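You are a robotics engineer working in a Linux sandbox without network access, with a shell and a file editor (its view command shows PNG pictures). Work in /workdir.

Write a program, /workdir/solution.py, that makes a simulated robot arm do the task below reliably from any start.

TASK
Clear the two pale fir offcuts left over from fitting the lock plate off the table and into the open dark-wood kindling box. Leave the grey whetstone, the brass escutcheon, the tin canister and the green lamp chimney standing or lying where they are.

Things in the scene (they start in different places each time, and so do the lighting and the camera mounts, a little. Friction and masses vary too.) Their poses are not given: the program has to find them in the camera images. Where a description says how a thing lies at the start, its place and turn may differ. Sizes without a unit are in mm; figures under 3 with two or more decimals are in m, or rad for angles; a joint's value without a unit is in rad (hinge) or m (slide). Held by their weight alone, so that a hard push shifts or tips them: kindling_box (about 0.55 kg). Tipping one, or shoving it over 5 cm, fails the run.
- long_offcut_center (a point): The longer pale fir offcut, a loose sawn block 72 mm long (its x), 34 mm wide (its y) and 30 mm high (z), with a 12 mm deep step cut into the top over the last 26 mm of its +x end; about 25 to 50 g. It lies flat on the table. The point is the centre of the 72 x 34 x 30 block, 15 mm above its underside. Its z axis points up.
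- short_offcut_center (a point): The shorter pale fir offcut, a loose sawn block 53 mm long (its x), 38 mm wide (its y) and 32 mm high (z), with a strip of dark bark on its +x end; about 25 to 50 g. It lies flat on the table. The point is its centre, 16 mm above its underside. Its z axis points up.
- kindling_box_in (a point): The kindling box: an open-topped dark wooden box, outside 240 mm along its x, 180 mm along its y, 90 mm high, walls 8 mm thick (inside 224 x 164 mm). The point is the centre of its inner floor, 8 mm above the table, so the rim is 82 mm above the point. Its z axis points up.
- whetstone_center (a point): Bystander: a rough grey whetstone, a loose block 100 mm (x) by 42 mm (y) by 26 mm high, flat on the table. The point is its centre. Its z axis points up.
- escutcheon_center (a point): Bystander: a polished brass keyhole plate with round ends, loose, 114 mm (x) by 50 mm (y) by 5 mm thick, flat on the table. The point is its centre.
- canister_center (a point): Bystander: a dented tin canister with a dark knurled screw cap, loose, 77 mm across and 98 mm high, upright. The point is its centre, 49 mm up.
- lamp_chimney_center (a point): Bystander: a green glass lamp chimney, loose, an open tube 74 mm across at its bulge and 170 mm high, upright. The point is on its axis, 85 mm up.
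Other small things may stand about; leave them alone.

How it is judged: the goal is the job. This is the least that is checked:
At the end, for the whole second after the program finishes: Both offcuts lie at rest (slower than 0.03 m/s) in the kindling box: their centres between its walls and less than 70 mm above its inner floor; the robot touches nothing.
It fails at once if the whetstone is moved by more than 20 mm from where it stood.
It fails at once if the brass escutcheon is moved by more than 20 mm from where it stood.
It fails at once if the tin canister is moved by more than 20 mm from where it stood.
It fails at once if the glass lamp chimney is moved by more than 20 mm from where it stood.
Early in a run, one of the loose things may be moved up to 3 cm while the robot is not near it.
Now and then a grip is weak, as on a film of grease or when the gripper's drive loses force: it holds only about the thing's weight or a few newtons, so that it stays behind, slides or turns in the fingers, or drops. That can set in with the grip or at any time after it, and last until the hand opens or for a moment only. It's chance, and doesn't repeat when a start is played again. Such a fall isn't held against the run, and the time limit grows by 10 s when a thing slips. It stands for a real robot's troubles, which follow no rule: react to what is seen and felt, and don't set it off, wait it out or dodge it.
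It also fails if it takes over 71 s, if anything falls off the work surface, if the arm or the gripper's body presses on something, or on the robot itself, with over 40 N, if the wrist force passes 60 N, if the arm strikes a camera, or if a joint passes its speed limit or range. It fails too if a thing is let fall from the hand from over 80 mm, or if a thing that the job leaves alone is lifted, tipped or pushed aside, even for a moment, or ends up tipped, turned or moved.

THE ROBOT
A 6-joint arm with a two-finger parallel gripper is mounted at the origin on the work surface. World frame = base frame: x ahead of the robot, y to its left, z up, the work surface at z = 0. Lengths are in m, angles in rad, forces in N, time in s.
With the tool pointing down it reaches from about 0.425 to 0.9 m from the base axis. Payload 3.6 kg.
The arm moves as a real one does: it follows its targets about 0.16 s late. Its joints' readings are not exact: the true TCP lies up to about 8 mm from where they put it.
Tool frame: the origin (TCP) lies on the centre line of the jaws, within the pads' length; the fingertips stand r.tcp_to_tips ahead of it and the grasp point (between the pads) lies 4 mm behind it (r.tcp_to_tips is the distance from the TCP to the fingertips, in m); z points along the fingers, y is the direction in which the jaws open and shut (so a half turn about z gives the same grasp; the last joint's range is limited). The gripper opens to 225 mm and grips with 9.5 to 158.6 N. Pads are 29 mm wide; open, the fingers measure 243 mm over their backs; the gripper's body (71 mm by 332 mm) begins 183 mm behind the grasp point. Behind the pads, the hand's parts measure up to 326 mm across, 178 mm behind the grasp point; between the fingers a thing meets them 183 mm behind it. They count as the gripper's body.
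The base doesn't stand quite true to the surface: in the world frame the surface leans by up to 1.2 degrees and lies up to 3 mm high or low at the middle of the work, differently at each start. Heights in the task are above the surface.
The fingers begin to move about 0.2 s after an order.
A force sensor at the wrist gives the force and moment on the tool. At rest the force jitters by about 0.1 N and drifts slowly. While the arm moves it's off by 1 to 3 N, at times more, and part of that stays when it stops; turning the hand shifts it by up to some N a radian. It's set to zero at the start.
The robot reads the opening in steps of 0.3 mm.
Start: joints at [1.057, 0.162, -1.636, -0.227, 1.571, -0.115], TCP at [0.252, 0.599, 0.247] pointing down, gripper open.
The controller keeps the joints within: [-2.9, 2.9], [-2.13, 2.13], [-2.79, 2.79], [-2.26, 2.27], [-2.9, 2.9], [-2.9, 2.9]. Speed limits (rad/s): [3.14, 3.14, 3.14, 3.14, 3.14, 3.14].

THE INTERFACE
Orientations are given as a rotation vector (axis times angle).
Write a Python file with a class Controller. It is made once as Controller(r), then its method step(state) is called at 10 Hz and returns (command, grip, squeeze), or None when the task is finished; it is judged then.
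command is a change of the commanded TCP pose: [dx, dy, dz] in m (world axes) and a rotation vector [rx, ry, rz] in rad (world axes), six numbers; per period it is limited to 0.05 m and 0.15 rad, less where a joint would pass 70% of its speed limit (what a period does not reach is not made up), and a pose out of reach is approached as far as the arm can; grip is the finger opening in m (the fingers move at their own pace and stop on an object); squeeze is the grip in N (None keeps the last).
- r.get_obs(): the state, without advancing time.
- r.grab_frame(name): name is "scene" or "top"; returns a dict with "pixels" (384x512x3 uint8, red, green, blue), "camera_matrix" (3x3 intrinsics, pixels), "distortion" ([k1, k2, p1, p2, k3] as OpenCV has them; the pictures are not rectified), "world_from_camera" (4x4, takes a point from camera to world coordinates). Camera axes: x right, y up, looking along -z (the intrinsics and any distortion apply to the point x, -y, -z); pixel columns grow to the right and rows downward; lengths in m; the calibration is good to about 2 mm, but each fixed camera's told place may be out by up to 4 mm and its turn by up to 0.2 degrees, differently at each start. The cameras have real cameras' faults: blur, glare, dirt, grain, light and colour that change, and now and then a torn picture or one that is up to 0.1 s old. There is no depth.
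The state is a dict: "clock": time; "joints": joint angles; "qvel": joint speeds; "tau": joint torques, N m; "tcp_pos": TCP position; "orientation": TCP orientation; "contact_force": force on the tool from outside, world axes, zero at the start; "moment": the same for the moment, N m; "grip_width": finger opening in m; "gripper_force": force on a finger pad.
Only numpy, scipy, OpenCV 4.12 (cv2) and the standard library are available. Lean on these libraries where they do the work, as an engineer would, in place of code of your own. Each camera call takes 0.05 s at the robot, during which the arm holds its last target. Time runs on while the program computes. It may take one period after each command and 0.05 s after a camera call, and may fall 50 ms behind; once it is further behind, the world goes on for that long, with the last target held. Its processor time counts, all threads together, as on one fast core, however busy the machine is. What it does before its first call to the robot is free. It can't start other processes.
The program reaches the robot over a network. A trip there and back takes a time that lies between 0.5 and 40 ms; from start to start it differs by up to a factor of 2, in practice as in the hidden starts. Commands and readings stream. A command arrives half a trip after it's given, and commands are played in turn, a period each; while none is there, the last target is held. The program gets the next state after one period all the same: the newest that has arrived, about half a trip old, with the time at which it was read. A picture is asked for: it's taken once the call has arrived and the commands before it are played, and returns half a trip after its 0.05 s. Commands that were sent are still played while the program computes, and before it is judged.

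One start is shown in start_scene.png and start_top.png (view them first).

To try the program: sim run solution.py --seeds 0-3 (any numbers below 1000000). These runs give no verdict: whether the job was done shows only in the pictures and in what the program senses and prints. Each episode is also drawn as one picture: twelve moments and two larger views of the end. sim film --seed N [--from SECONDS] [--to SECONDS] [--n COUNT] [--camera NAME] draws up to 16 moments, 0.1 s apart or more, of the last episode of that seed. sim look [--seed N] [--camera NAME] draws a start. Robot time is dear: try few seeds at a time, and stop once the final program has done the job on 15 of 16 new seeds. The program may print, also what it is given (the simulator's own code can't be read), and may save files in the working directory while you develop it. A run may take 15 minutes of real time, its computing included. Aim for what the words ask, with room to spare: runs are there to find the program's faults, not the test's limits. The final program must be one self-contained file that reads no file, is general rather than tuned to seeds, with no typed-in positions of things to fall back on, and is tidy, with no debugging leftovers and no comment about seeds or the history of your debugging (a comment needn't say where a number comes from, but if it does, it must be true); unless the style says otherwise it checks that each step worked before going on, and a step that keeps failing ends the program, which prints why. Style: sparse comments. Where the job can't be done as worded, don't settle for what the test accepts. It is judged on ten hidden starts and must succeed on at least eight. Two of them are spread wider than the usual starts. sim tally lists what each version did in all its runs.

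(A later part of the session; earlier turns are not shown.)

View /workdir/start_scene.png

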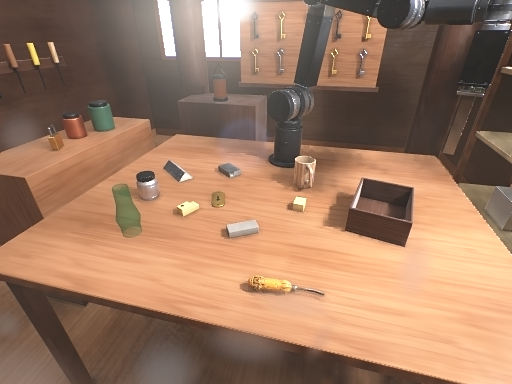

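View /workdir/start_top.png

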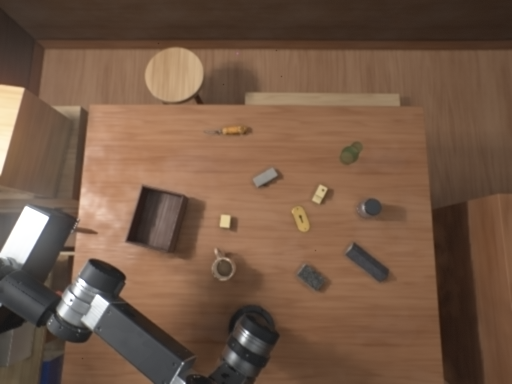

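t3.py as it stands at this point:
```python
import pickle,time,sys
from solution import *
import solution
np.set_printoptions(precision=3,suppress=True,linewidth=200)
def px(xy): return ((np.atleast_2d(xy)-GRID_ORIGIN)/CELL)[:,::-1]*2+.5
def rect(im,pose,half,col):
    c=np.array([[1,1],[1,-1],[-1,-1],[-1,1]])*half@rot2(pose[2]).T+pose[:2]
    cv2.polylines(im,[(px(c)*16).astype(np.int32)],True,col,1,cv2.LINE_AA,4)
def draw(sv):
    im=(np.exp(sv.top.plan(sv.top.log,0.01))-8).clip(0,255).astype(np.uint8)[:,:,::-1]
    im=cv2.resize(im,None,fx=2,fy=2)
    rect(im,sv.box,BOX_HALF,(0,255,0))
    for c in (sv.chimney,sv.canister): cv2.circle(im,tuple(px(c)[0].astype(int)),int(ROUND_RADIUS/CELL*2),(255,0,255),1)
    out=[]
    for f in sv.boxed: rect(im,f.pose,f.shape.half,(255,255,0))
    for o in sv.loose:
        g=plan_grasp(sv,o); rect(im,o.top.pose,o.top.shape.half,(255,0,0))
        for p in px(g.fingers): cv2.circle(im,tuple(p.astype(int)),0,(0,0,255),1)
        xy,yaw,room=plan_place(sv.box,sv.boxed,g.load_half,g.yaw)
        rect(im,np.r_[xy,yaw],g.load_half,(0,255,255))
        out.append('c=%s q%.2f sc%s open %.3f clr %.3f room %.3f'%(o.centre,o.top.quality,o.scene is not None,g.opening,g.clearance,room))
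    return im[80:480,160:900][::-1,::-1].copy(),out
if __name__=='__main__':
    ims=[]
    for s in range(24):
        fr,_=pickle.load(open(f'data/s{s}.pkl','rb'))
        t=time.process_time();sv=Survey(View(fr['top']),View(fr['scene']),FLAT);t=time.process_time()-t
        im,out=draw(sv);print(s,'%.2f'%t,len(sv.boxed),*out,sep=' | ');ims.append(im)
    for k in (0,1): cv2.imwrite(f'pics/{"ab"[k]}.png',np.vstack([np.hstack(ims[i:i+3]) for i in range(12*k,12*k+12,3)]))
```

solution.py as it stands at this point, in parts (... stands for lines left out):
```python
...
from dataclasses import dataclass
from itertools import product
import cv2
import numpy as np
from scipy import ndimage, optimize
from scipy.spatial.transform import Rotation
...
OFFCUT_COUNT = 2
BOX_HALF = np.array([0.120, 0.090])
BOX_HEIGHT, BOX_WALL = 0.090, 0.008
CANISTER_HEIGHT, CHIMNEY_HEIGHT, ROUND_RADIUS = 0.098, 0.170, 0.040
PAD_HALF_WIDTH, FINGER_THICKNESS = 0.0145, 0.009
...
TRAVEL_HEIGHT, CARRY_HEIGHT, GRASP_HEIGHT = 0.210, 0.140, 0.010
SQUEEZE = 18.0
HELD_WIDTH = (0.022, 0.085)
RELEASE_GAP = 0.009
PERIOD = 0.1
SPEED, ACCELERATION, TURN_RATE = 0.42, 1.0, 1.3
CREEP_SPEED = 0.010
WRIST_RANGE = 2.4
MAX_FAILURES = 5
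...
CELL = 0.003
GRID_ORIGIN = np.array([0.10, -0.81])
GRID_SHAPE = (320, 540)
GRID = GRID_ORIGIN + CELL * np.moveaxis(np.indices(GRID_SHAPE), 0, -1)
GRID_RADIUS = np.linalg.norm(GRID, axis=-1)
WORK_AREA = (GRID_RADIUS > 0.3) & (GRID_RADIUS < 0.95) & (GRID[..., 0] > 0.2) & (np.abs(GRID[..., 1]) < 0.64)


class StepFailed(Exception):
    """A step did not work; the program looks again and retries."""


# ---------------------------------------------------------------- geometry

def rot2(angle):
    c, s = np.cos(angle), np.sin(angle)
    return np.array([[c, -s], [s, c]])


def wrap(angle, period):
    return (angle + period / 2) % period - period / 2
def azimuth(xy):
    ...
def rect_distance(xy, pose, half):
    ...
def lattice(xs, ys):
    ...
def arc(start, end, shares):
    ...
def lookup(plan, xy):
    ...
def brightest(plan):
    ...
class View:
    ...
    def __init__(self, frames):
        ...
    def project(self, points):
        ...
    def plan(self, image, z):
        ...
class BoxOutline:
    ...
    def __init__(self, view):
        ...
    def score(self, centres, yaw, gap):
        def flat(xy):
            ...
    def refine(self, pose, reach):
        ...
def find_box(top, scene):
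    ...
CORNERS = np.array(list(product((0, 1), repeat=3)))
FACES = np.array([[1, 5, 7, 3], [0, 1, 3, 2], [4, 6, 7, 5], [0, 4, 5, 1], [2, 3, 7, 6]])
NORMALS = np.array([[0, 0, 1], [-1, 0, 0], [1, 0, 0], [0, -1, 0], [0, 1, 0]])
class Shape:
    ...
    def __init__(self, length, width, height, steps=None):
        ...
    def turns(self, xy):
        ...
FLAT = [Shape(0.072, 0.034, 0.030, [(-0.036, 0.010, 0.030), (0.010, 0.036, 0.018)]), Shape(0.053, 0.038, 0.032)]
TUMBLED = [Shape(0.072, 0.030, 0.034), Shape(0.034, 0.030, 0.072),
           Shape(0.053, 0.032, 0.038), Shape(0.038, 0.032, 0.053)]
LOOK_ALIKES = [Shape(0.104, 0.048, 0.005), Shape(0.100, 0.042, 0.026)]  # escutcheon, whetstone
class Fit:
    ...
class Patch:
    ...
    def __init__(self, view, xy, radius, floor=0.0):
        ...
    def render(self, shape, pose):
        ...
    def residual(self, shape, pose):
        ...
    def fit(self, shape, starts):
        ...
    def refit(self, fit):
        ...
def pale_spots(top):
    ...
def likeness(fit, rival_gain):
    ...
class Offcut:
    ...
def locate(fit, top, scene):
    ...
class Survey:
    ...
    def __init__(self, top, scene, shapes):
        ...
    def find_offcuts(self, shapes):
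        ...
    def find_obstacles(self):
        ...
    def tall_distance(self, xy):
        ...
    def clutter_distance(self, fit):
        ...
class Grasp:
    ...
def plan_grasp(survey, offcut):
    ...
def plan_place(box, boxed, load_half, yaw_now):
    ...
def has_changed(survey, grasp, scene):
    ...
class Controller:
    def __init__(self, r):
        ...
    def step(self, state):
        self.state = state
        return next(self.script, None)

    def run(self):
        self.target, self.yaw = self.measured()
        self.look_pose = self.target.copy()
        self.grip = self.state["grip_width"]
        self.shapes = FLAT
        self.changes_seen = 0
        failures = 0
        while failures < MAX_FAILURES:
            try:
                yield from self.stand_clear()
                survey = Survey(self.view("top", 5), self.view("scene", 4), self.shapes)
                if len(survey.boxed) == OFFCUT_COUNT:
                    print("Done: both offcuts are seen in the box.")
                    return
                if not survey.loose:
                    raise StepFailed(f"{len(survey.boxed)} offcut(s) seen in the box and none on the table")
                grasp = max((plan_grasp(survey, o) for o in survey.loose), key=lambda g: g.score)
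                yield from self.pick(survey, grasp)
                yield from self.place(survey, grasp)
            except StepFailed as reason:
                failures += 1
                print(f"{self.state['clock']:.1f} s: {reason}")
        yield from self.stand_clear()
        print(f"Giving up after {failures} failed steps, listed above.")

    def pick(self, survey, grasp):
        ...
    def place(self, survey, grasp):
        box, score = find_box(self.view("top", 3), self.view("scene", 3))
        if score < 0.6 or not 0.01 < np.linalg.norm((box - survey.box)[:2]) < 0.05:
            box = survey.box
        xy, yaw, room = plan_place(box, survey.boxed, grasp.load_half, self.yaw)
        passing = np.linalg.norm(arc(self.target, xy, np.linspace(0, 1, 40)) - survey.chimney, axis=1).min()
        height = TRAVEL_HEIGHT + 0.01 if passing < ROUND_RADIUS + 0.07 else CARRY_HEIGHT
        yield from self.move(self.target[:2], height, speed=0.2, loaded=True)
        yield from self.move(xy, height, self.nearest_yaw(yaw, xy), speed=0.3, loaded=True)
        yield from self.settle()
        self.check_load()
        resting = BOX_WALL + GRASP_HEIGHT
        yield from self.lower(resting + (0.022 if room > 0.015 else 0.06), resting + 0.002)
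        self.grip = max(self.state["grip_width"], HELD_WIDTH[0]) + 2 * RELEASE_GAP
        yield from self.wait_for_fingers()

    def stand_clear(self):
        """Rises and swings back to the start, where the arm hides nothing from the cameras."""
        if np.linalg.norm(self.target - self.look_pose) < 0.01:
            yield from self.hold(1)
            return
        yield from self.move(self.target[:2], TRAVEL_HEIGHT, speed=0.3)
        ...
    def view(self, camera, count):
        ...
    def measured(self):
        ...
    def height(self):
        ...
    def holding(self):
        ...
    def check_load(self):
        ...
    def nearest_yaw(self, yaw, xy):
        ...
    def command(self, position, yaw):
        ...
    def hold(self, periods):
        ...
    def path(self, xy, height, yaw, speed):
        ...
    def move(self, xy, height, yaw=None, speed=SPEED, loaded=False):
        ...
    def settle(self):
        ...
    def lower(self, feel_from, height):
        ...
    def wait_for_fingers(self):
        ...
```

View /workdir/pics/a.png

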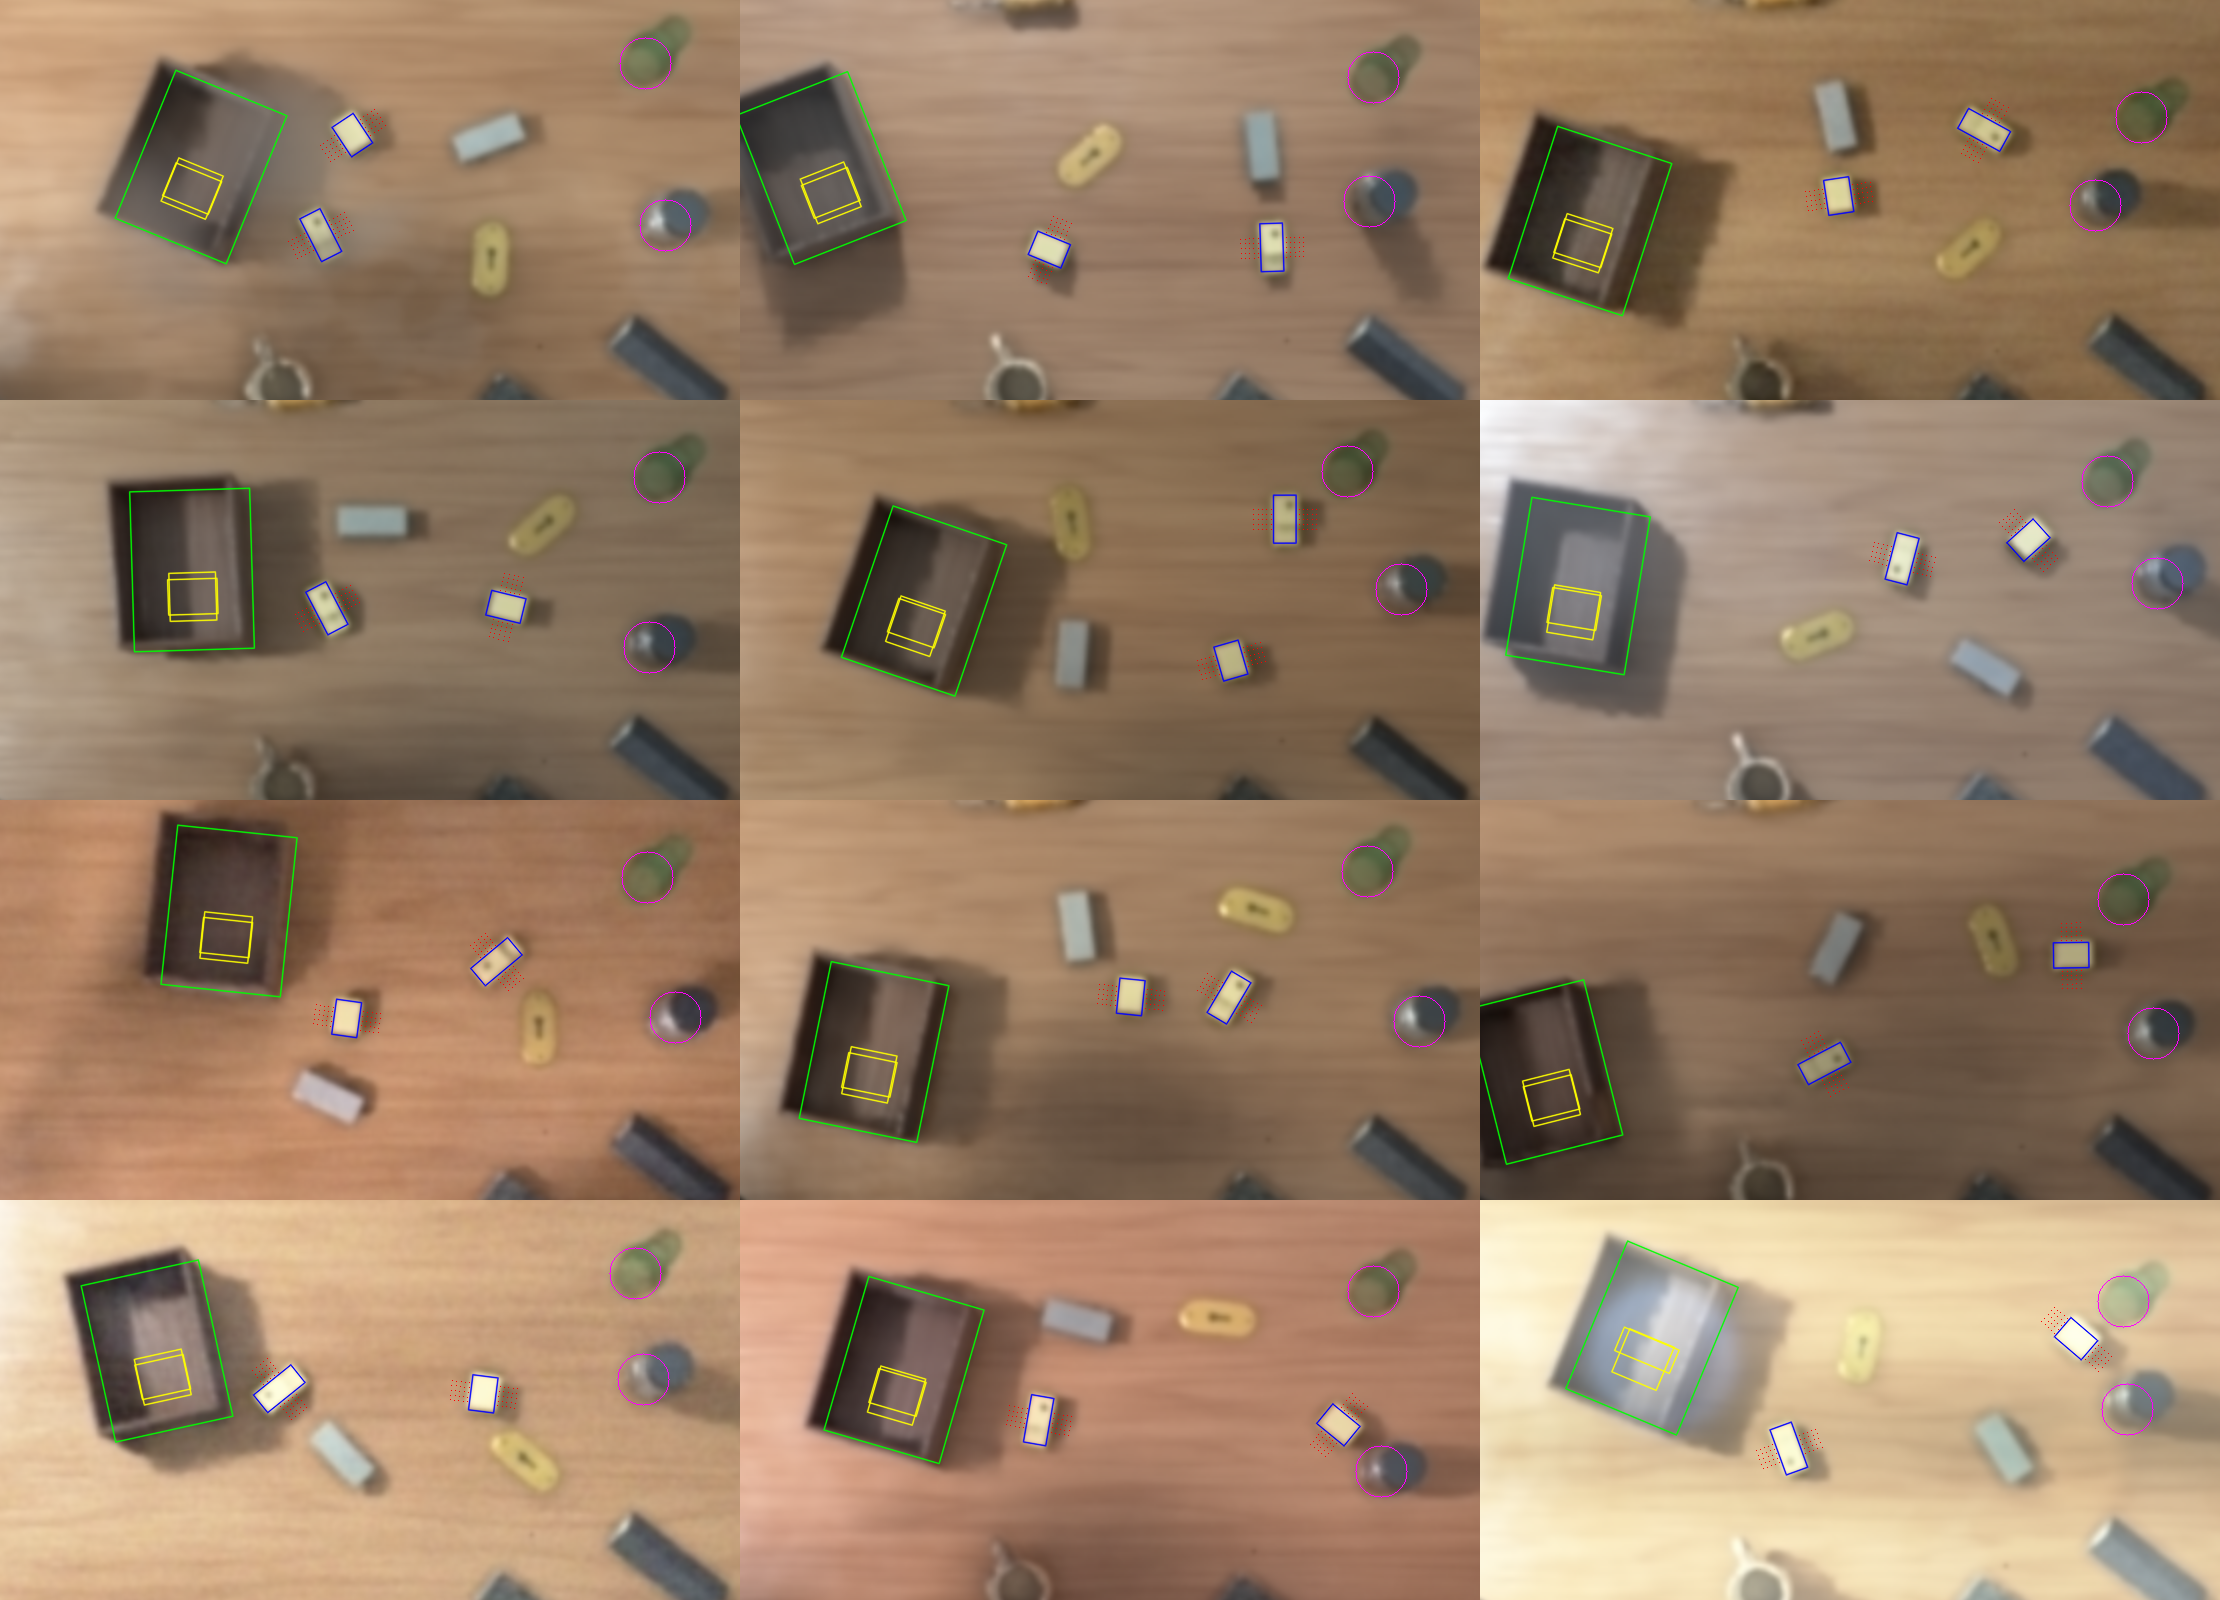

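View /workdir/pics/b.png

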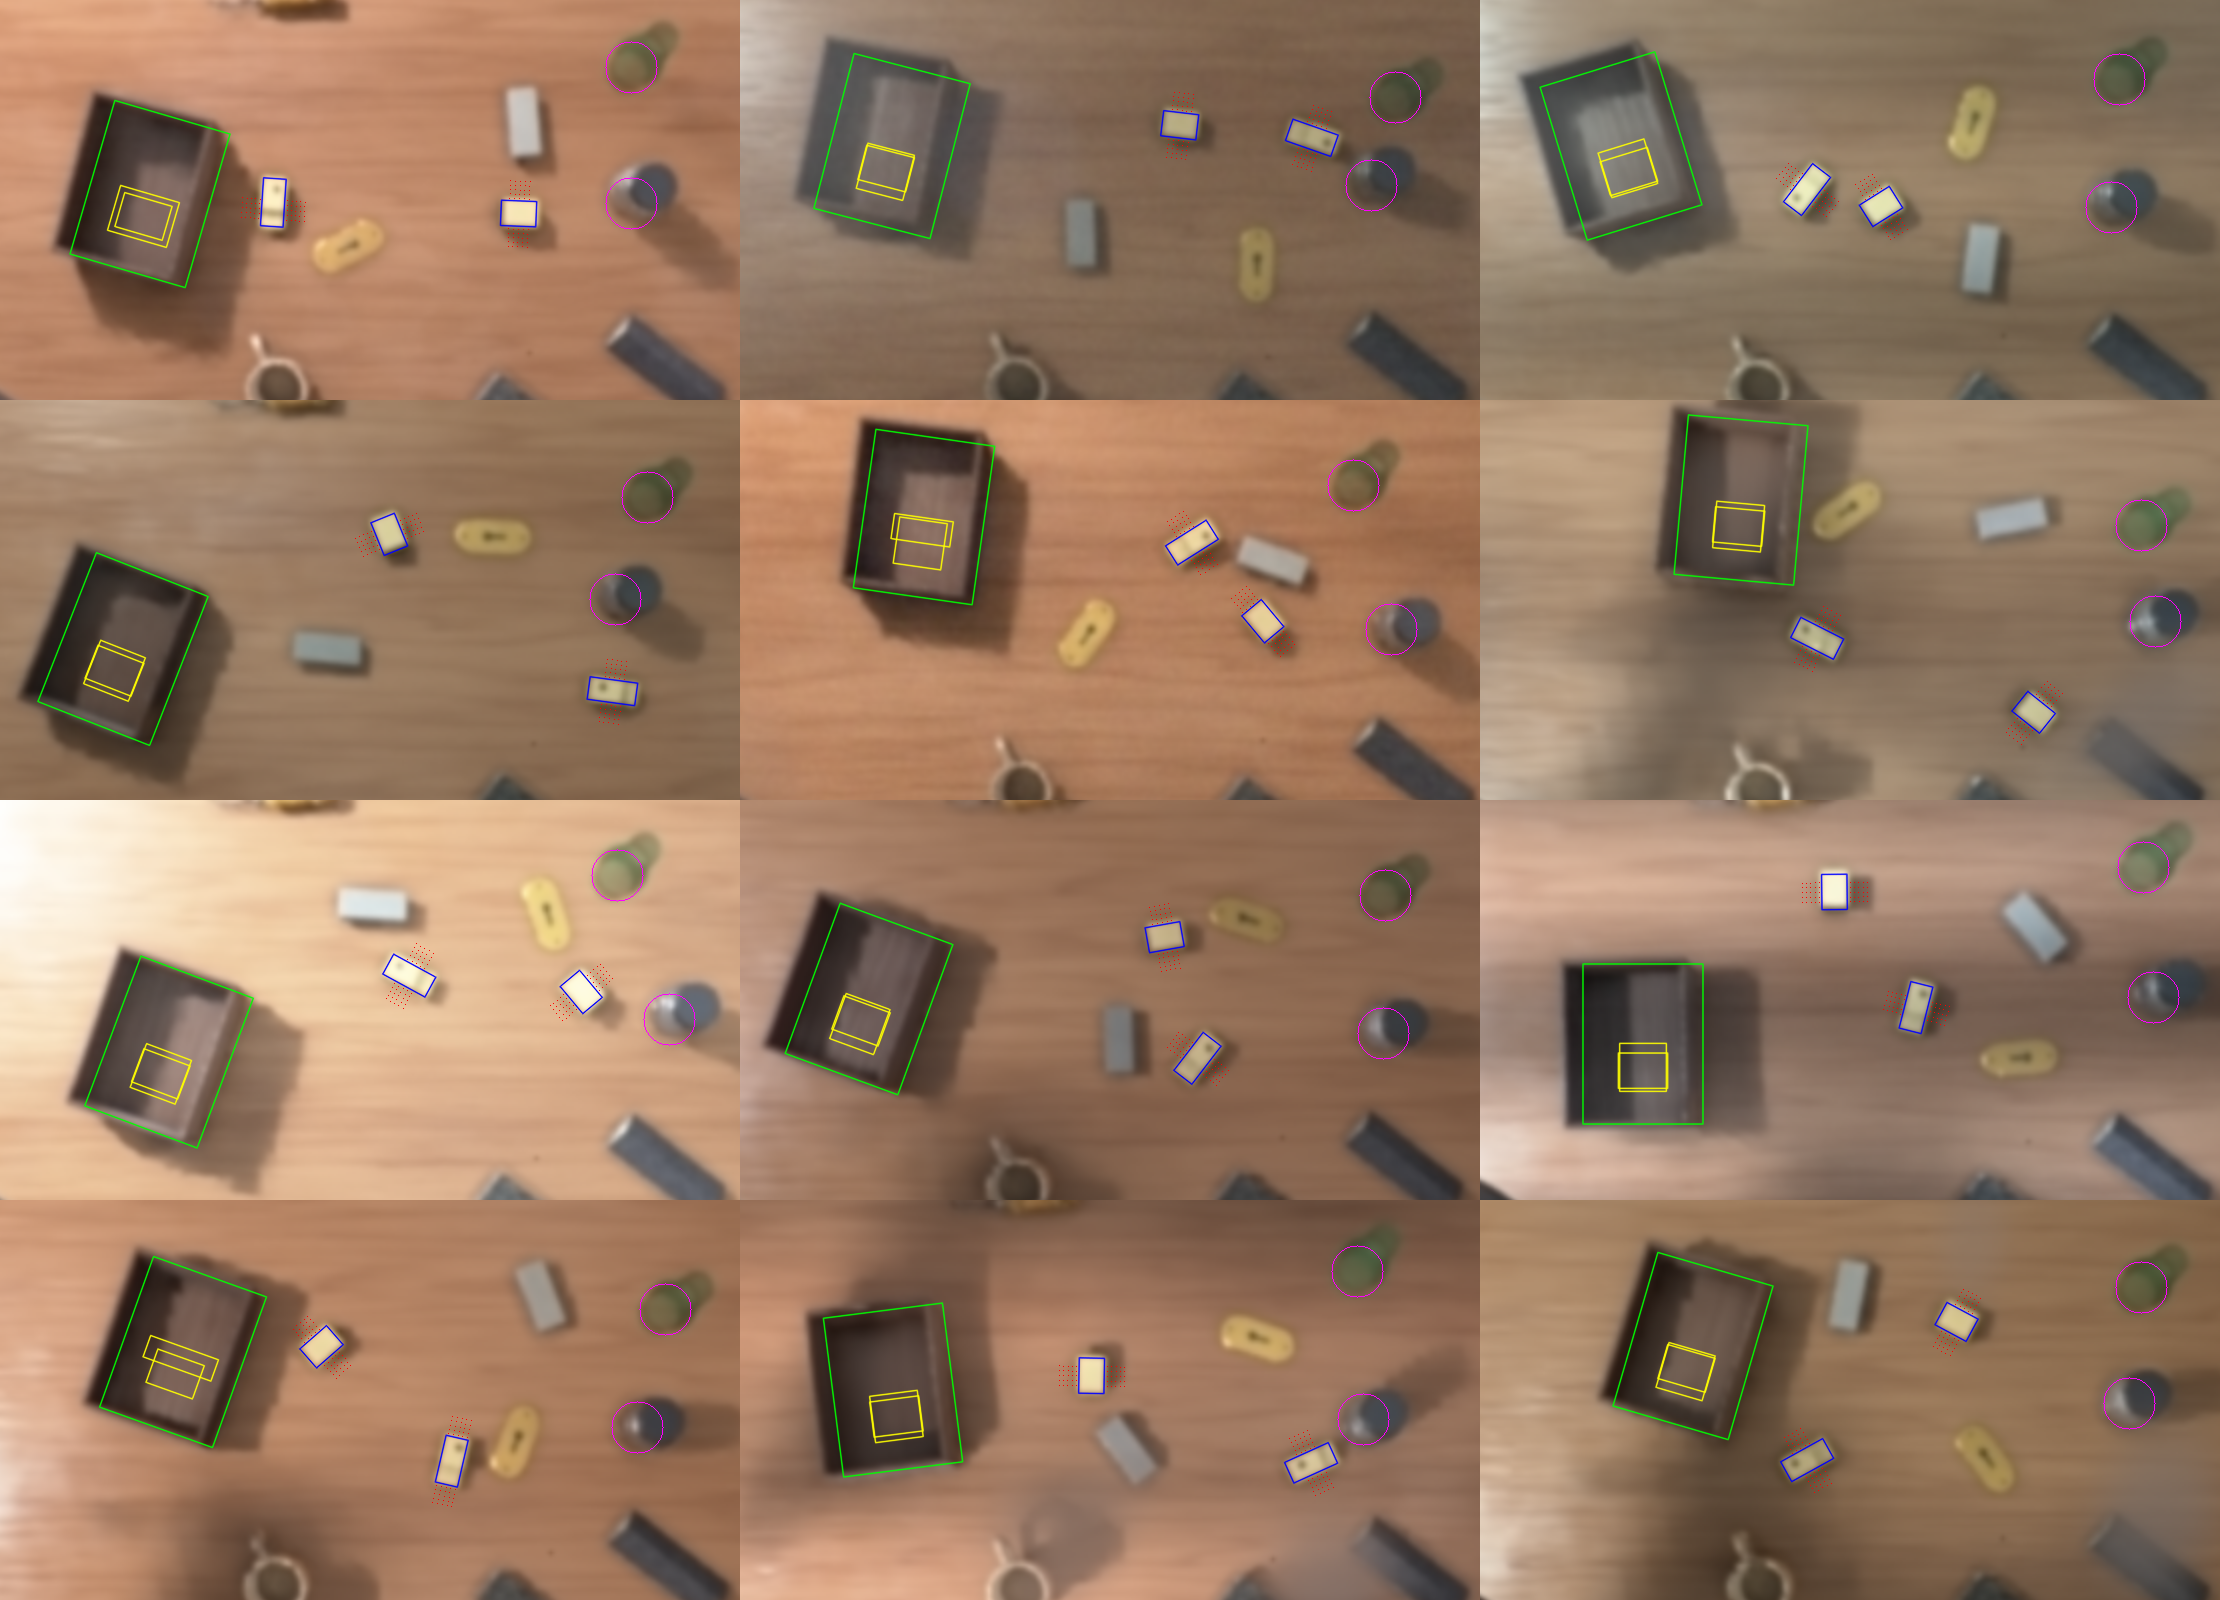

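```bash
cd /workdir; python3 - <<'E'
s=open('solution.py').read()
a=s.index('        resting = BOX_WALL + GRASP_HEIGHT');b=s.index('        self.grip = max(self.state')
s=s[:a]+'''        resting = BOX_WALL + GRASP_HEIGHT
        for retreat in (0.0, 0.5, 1.0):
            spot = xy + retreat * (box[:2] - xy)
            yield from self.move(self.target[:2], height, speed=0.2, loaded=True) if retreat else ()
            yield from self.move(spot, height, speed=0.1, loaded=True)
            yield from self.lower(resting + (0.022 if room > 0.015 else 0.06), resting + 0.002)
            if self.height() < resting + 0.045:
                break
        else:
            raise GiveUp("the offcut keeps catching on the way down into the box")
'''+s[b:]
s=s.replace('''            spot = xy + retreat * (box[:2] - xy)
            yield from self.move(self.target[:2], height, speed=0.2, loaded=True) if retreat else ()
            yield from self.move(spot, height, speed=0.1, loaded=True)
''','''            yield from self.move(self.target[:2], height, speed=0.2, loaded=True)
            yield from self.move(xy + retreat * (box[:2] - xy), height, speed=0.1, loaded=True)
''').replace('for retreat in','for inward in').replace('retreat * (box','inward * (box')
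s=s.replace('''

# ---------------------------------------------------------------- geometry''','''

class GiveUp(Exception):
    """The job cannot go on; the program ends."""


# ---------------------------------------------------------------- geometry''')
s=s.replace('''        return next(self.script, None)
''','''        try:
            return next(self.script, None)
        except GiveUp as reason:
            print(f"Giving up: {reason}.")
            return None
''').replace('''        print(f"Giving up after {failures} failed steps, listed above.")''','''        raise GiveUp(f"{failures} steps failed, as listed above")''')
open('solution.py','w').write(s)
E
cat > wrap.txt <<'E'


import pickle as _pk
_Base=Controller
class Controller(_Base):
    def __init__(s,r):
        super().__init__(r); s.log=[]; s.views=[]; s.ev=[]
    def view(s,cam,n):
        fr=[s.r.grab_frame(cam) for _ in range(n)]
        s.views.append((s.state['clock'],cam,fr)); return View(fr)
    def pick(s,sv,g):
        print('%.1f pick'%s.state['clock'],g.offcut.centre.round(3),'half',g.offcut.top.shape.half,'open %.3f clr %.3f'%(g.opening,g.clearance),'boxed',len(sv.boxed),'loose',len(sv.loose),'scene',g.offcut.scene is not None)
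        yield from super().pick(sv,g)
        print('%.1f lifted w %.4f f %.1f'%(s.state['clock'],s.state['grip_width'],s.state['gripper_force']))
    def lower(s,a,b):
        t=yield from super().lower(a,b)
        print('%.1f lowered touch %s h %.4f w %.4f f %.1f'%(s.state['clock'],t,s.height(),s.state['grip_width'],s.state['gripper_force']))
        return t
    def step(s,st):
        c=super().step(st); s.log.append((st,c))
        if c is None:
            fn='/workdir/data/r%d.pkl'%int(abs(s.views[0][2][0]['world_from_camera'][0,3])*1e8)
            _pk.dump((s.log,s.views),open(fn,'wb')); print(fn)
        return c
E
cat > go.sh <<'E'
cat solution.py wrap.txt > dev.py; sim run dev.py --seeds $1 | tee o.txt | grep -v pkl
awk '/^seed/{s=$2;sub(":","",s)} /pkl/{print "mv "$1" data/run"s".pkl"}' o.txt | sh
E
sh go.sh 9-11
```

```text
seed 9: ran (47.33 s, 2.34 s of it while the program computed)
  peaks (forces smoothed over 0.04 s; joint_speed as a share of its limit): {'wrist_N': 4.52, 'joint_speed': 0.41}
  printed:
    0.1 pick [0.534 0.116 0.002] half [0.036 0.017] open 0.076 clr 0.036 boxed 0 loose 2 scene True
    4.0 s: something has moved since the last look
    6.8 pick [ 0.528 -0.187  0.001] half [0.0265 0.019 ] open 0.080 clr 0.035 boxed 0 loose 2 scene True
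    15.9 lowered touch False h 0.0114 w 0.0801 f 0.0
    17.5 lifted w 0.0380 f 18.0
    23.3 lowered touch False h 0.0206 w 0.0380 f 18.0
    26.5 pick [0.523 0.138 0.   ] half [0.036 0.017] open 0.076 clr 0.027 boxed 1 loose 1 scene True
    35.4 lowered touch False h 0.0111 w 0.0761 f 0.0
    37.0 lifted w 0.0340 f 18.0
    42.0 lowered touch False h 0.0206 w 0.0340 f 18.0
    Done: both offcuts are seen in the box.
seed 10: ran (43.28 s, 2.83 s of it while the program computed)
  peaks (forces smoothed over 0.04 s; joint_speed as a share of its limit): {'wrist_N': 11.21, 'joint_speed': 0.35}
  printed:
    0.1 pick [ 0.488  0.089 -0.   ] half [0.036 0.017] open 0.076 clr 0.063 boxed 0 loose 2 scene True
    8.2 lowered touch False h 0.0106 w 0.0761 f 0.0
    9.8 lifted w 0.0343 f 18.0
    14.7 lowered touch False h 0.0206 w 0.0343 f 18.0
    17.8 pick [ 0.468 -0.351 -0.001] half [0.0265 0.019 ] open 0.080 clr 0.037 boxed 1 loose 1 scene True
    28.7 lowered touch False h 0.0098 w 0.0801 f 0.0
    30.3 lifted w 0.0380 f 17.9
    37.3 lowered touch True h 0.0209 w 0.0380 f 17.9
    Done: both offcuts are seen in the box.
seed 11: ran (52.46 s, 4.4 s of it while the program computed)
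  peaks (forces smoothed over 0.04 s; joint_speed as a share of its limit): {'wrist_N': 18.1, 'joint_speed': 0.28}
  printed:
    0.1 pick [ 0.448  0.072 -0.002] half [0.036 0.017] open 0.076 clr 0.051 boxed 0 loose 2 scene True
    3.9 s: something has moved since the last look
    6.8 pick [ 0.453  0.052 -0.002] half [0.036 0.017] open 0.076 clr 0.058 boxed 0 loose 2 scene True
    14.6 lowered touch False h 0.0086 w 0.0761 f 0.0
    16.2 lifted w 0.0340 f 18.0
    21.3 lowered touch False h 0.0206 w 0.0340 f 18.0
    24.6 pick [ 0.614 -0.359 -0.001] half [0.0265 0.019 ] open 0.095 clr 0.035 boxed 0 loose 1 scene True
    34.8 lowered touch False h 0.0098 w 0.0950 f 0.0
    36.4 lifted w 0.0541 f 18.0
    42.3 lowered touch True h 0.0428 w 0.0541 f 18.0
    45.5 s: 0 offcut(s) seen in the box and none on the table
    46.9 s: 0 offcut(s) seen in the box and none on the table
    48.3 s: 0 offcut(s) seen in the box and none on the table
    49.7 s: 0 offcut(s) seen in the box and none on the table
    Giving up: 5 steps failed, as listed above.
seed 9 drawn, picture: /workdir/pics/film_28_9.png
seed 10 drawn, picture: /workdir/pics/film_28_10.png
seed 11 drawn, picture: /workdir/pics/film_28_11.png
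3 run
```

View /workdir/pics/film_28_11.png

```bash
cd /workdir; cat > t4.py <<'E'
import pickle,sys
from t3 import *
ims=[]
for s in sys.argv[1:]:
    log,views=pickle.load(open(f'data/run{s}.pkl','rb'))
    k=0
    for i,(t,cam,fr) in enumerate(views):
        if cam=='top' and len(fr)==5 and k<4:
            k+=1
            top,scene=View(fr),View(views[i+1][2])
            sv=Survey(top,scene,FLAT+TUMBLED)
            print(s,t,sv.box,len(sv.boxed),len(sv.loose))
            for xy in pale_spots(top):
                inside=rect_distance(xy,sv.box,BOX_HALF)<0
                if not inside: continue
                p=Patch(top,xy,.075,.008)
                f=max((p.fit(sh,sh.turns(xy)) for sh in FLAT+TUMBLED),key=lambda f:f.gain); rv=max(p.fit(sh,sh.turns(xy)).gain for sh in LOOK_ALIKES)
                print('    ',f.pose,f.shape.half*2,'q %.2f ratio %.2f'%(f.quality,f.gain/rv),f.colour,'%.2f'%likeness(f,rv))
            ims.append(draw(sv)[0])
while len(ims)%3: ims.append(ims[0]*0)
cv2.imwrite('pics/a.png',np.vstack([np.hstack(ims[i:i+3]) for i in range(0,len(ims),3)]))
E
python3 t4.py 9 10 11
```

View /workdir/pics/a.png

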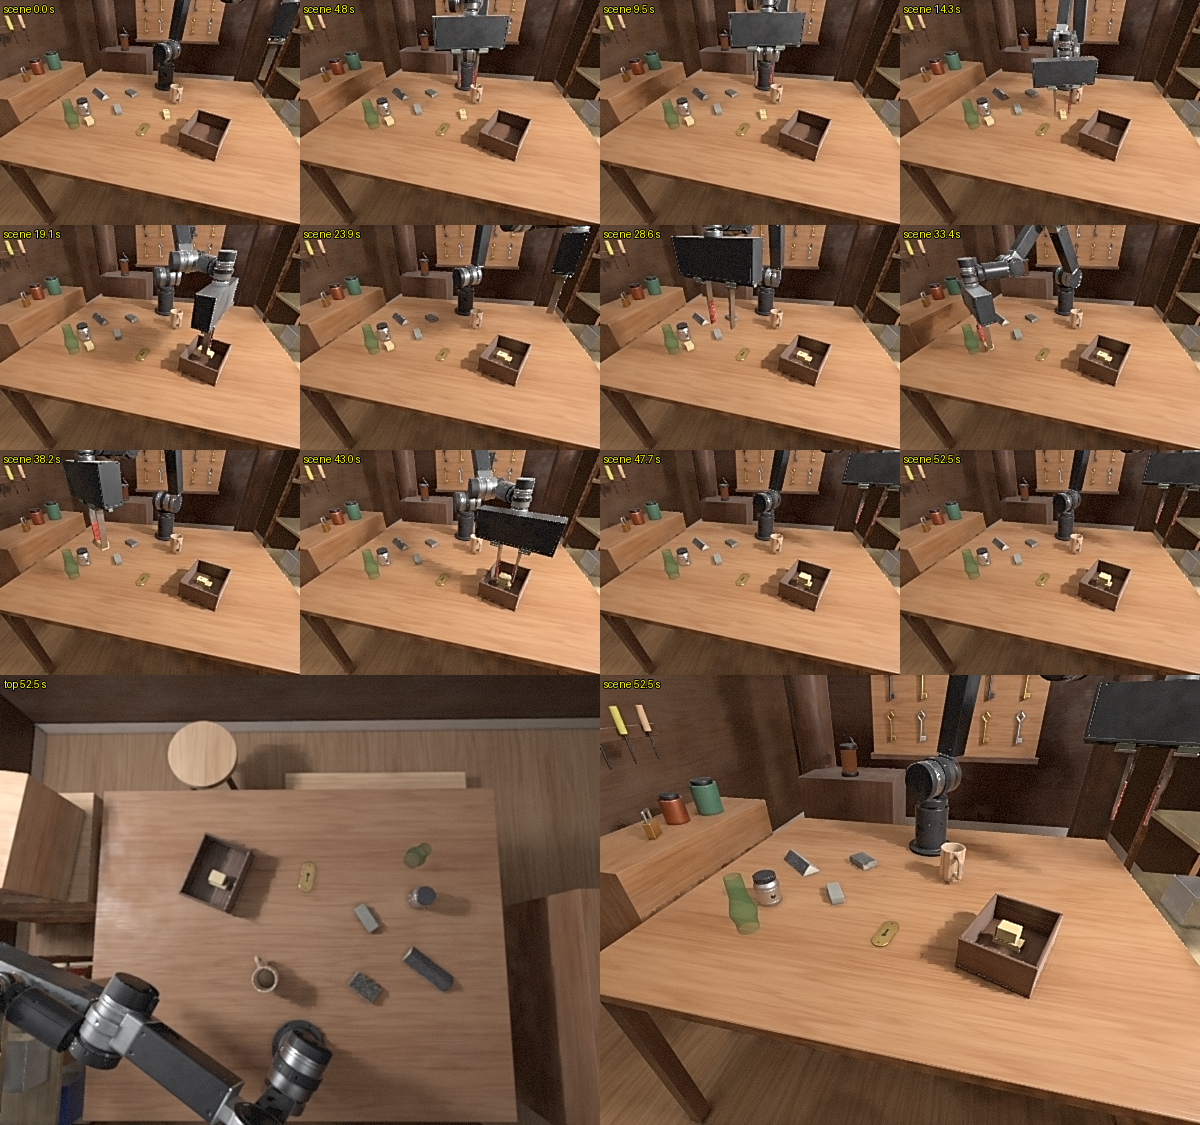

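```text
9 0.1 [0.592 0.305 0.232] 0 2
     [0.62  0.313 0.2  ] [0.053 0.038] q 0.80 ratio 1.23 [ 0.434  0.021 -0.015] 0.00
     [0.536 0.257 4.423] [0.072 0.034] q 0.62 ratio 0.73 [0.194 0.01  0.059] 0.00
9 6.7833 [0.592 0.303 0.232] 0 2
     [0.62  0.312 0.143] [0.053 0.038] q 0.77 ratio 1.17 [ 0.436  0.015 -0.008] 0.00
     [0.545 0.253 3.568] [0.072 0.034] q 0.61 ratio 0.66 [0.183 0.011 0.042] 0.00
9 26.5417 [0.592 0.303 0.217] 1 1
     [0.562 0.296 0.226] [0.053 0.038] q 0.87 ratio 0.91 [0.825 0.128 0.018] 1.33
     [ 0.617  0.285 -0.218] [0.072 0.03 ] q 0.58 ratio 0.92 [0.355 0.015 0.009] 0.00
     [0.609 0.312 0.317] [0.072 0.03 ] q 0.70 ratio 0.77 [ 0.516  0.031 -0.021] 0.00
     [0.544 0.227 0.108] [0.072 0.03 ] q 0.67 ratio 0.62 [0.106 0.025 0.084] 0.00
9 45.35 [0.592 0.303 0.217] 2 0
     [0.562 0.297 0.217] [0.053 0.038] q 0.89 ratio 1.08 [0.881 0.137 0.026] 1.43
     [0.649 0.316 4.98 ] [0.072 0.034] q 0.92 ratio 1.09 [ 0.881  0.122 -0.002] 1.47
     [0.544 0.227 0.112] [0.072 0.03 ] q 0.65 ratio 0.67 [0.114 0.026 0.08 ] 0.00
10 0.0917 [0.564 0.293 2.857] 0 2
     [0.534 0.278 2.266] [0.072 0.034] q 0.62 ratio 0.69 [0.273 0.054 0.061] 0.97
10 17.8417 [0.564 0.293 2.857] 1 1
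     [0.527 0.308 2.885] [0.072 0.03 ] q 0.87 ratio 1.03 [ 1.122  0.17  -0.088] 1.38
10 40.5667 [0.564 0.293 2.857] 2 0
     [0.619 0.281 2.855] [0.053 0.038] q 0.91 ratio 0.83 [ 1.092  0.187 -0.057] 1.32
     [0.527 0.308 2.884] [0.072 0.03 ] q 0.86 ratio 1.03 [ 1.153  0.178 -0.077] 1.38
     [0.502 0.246 2.812] [0.072 0.03 ] q 0.63 ratio 0.65 [0.117 0.056 0.109] 0.82
11 0.1 [0.611 0.279 2.745] 0 2
     [0.645 0.234 1.234] [0.053 0.038] q 0.64 ratio 0.89 [ 0.183  0.016 -0.018] 0.00
11 6.75 [0.611 0.279 2.745] 0 2
     [0.641 0.232 1.202] [0.053 0.038] q 0.61 ratio 0.91 [ 0.171  0.011 -0.012] 0.00
11 24.6 [0.611 0.279 2.745] 0 1
     [0.644 0.233 1.215] [0.053 0.038] q 0.64 ratio 0.83 [ 0.186  0.012 -0.006] 0.00
11 45.5417 [0.611 0.279 2.745] 0 0
     [0.645 0.233 1.216] [0.053 0.038] q 0.65 ratio 0.88 [ 0.165  0.017 -0.005] 0.00
     [0.564 0.282 0.397] [0.053 0.032] q 0.76 ratio 1.08 [ 0.339 -0.006 -0.073] 0.00
```

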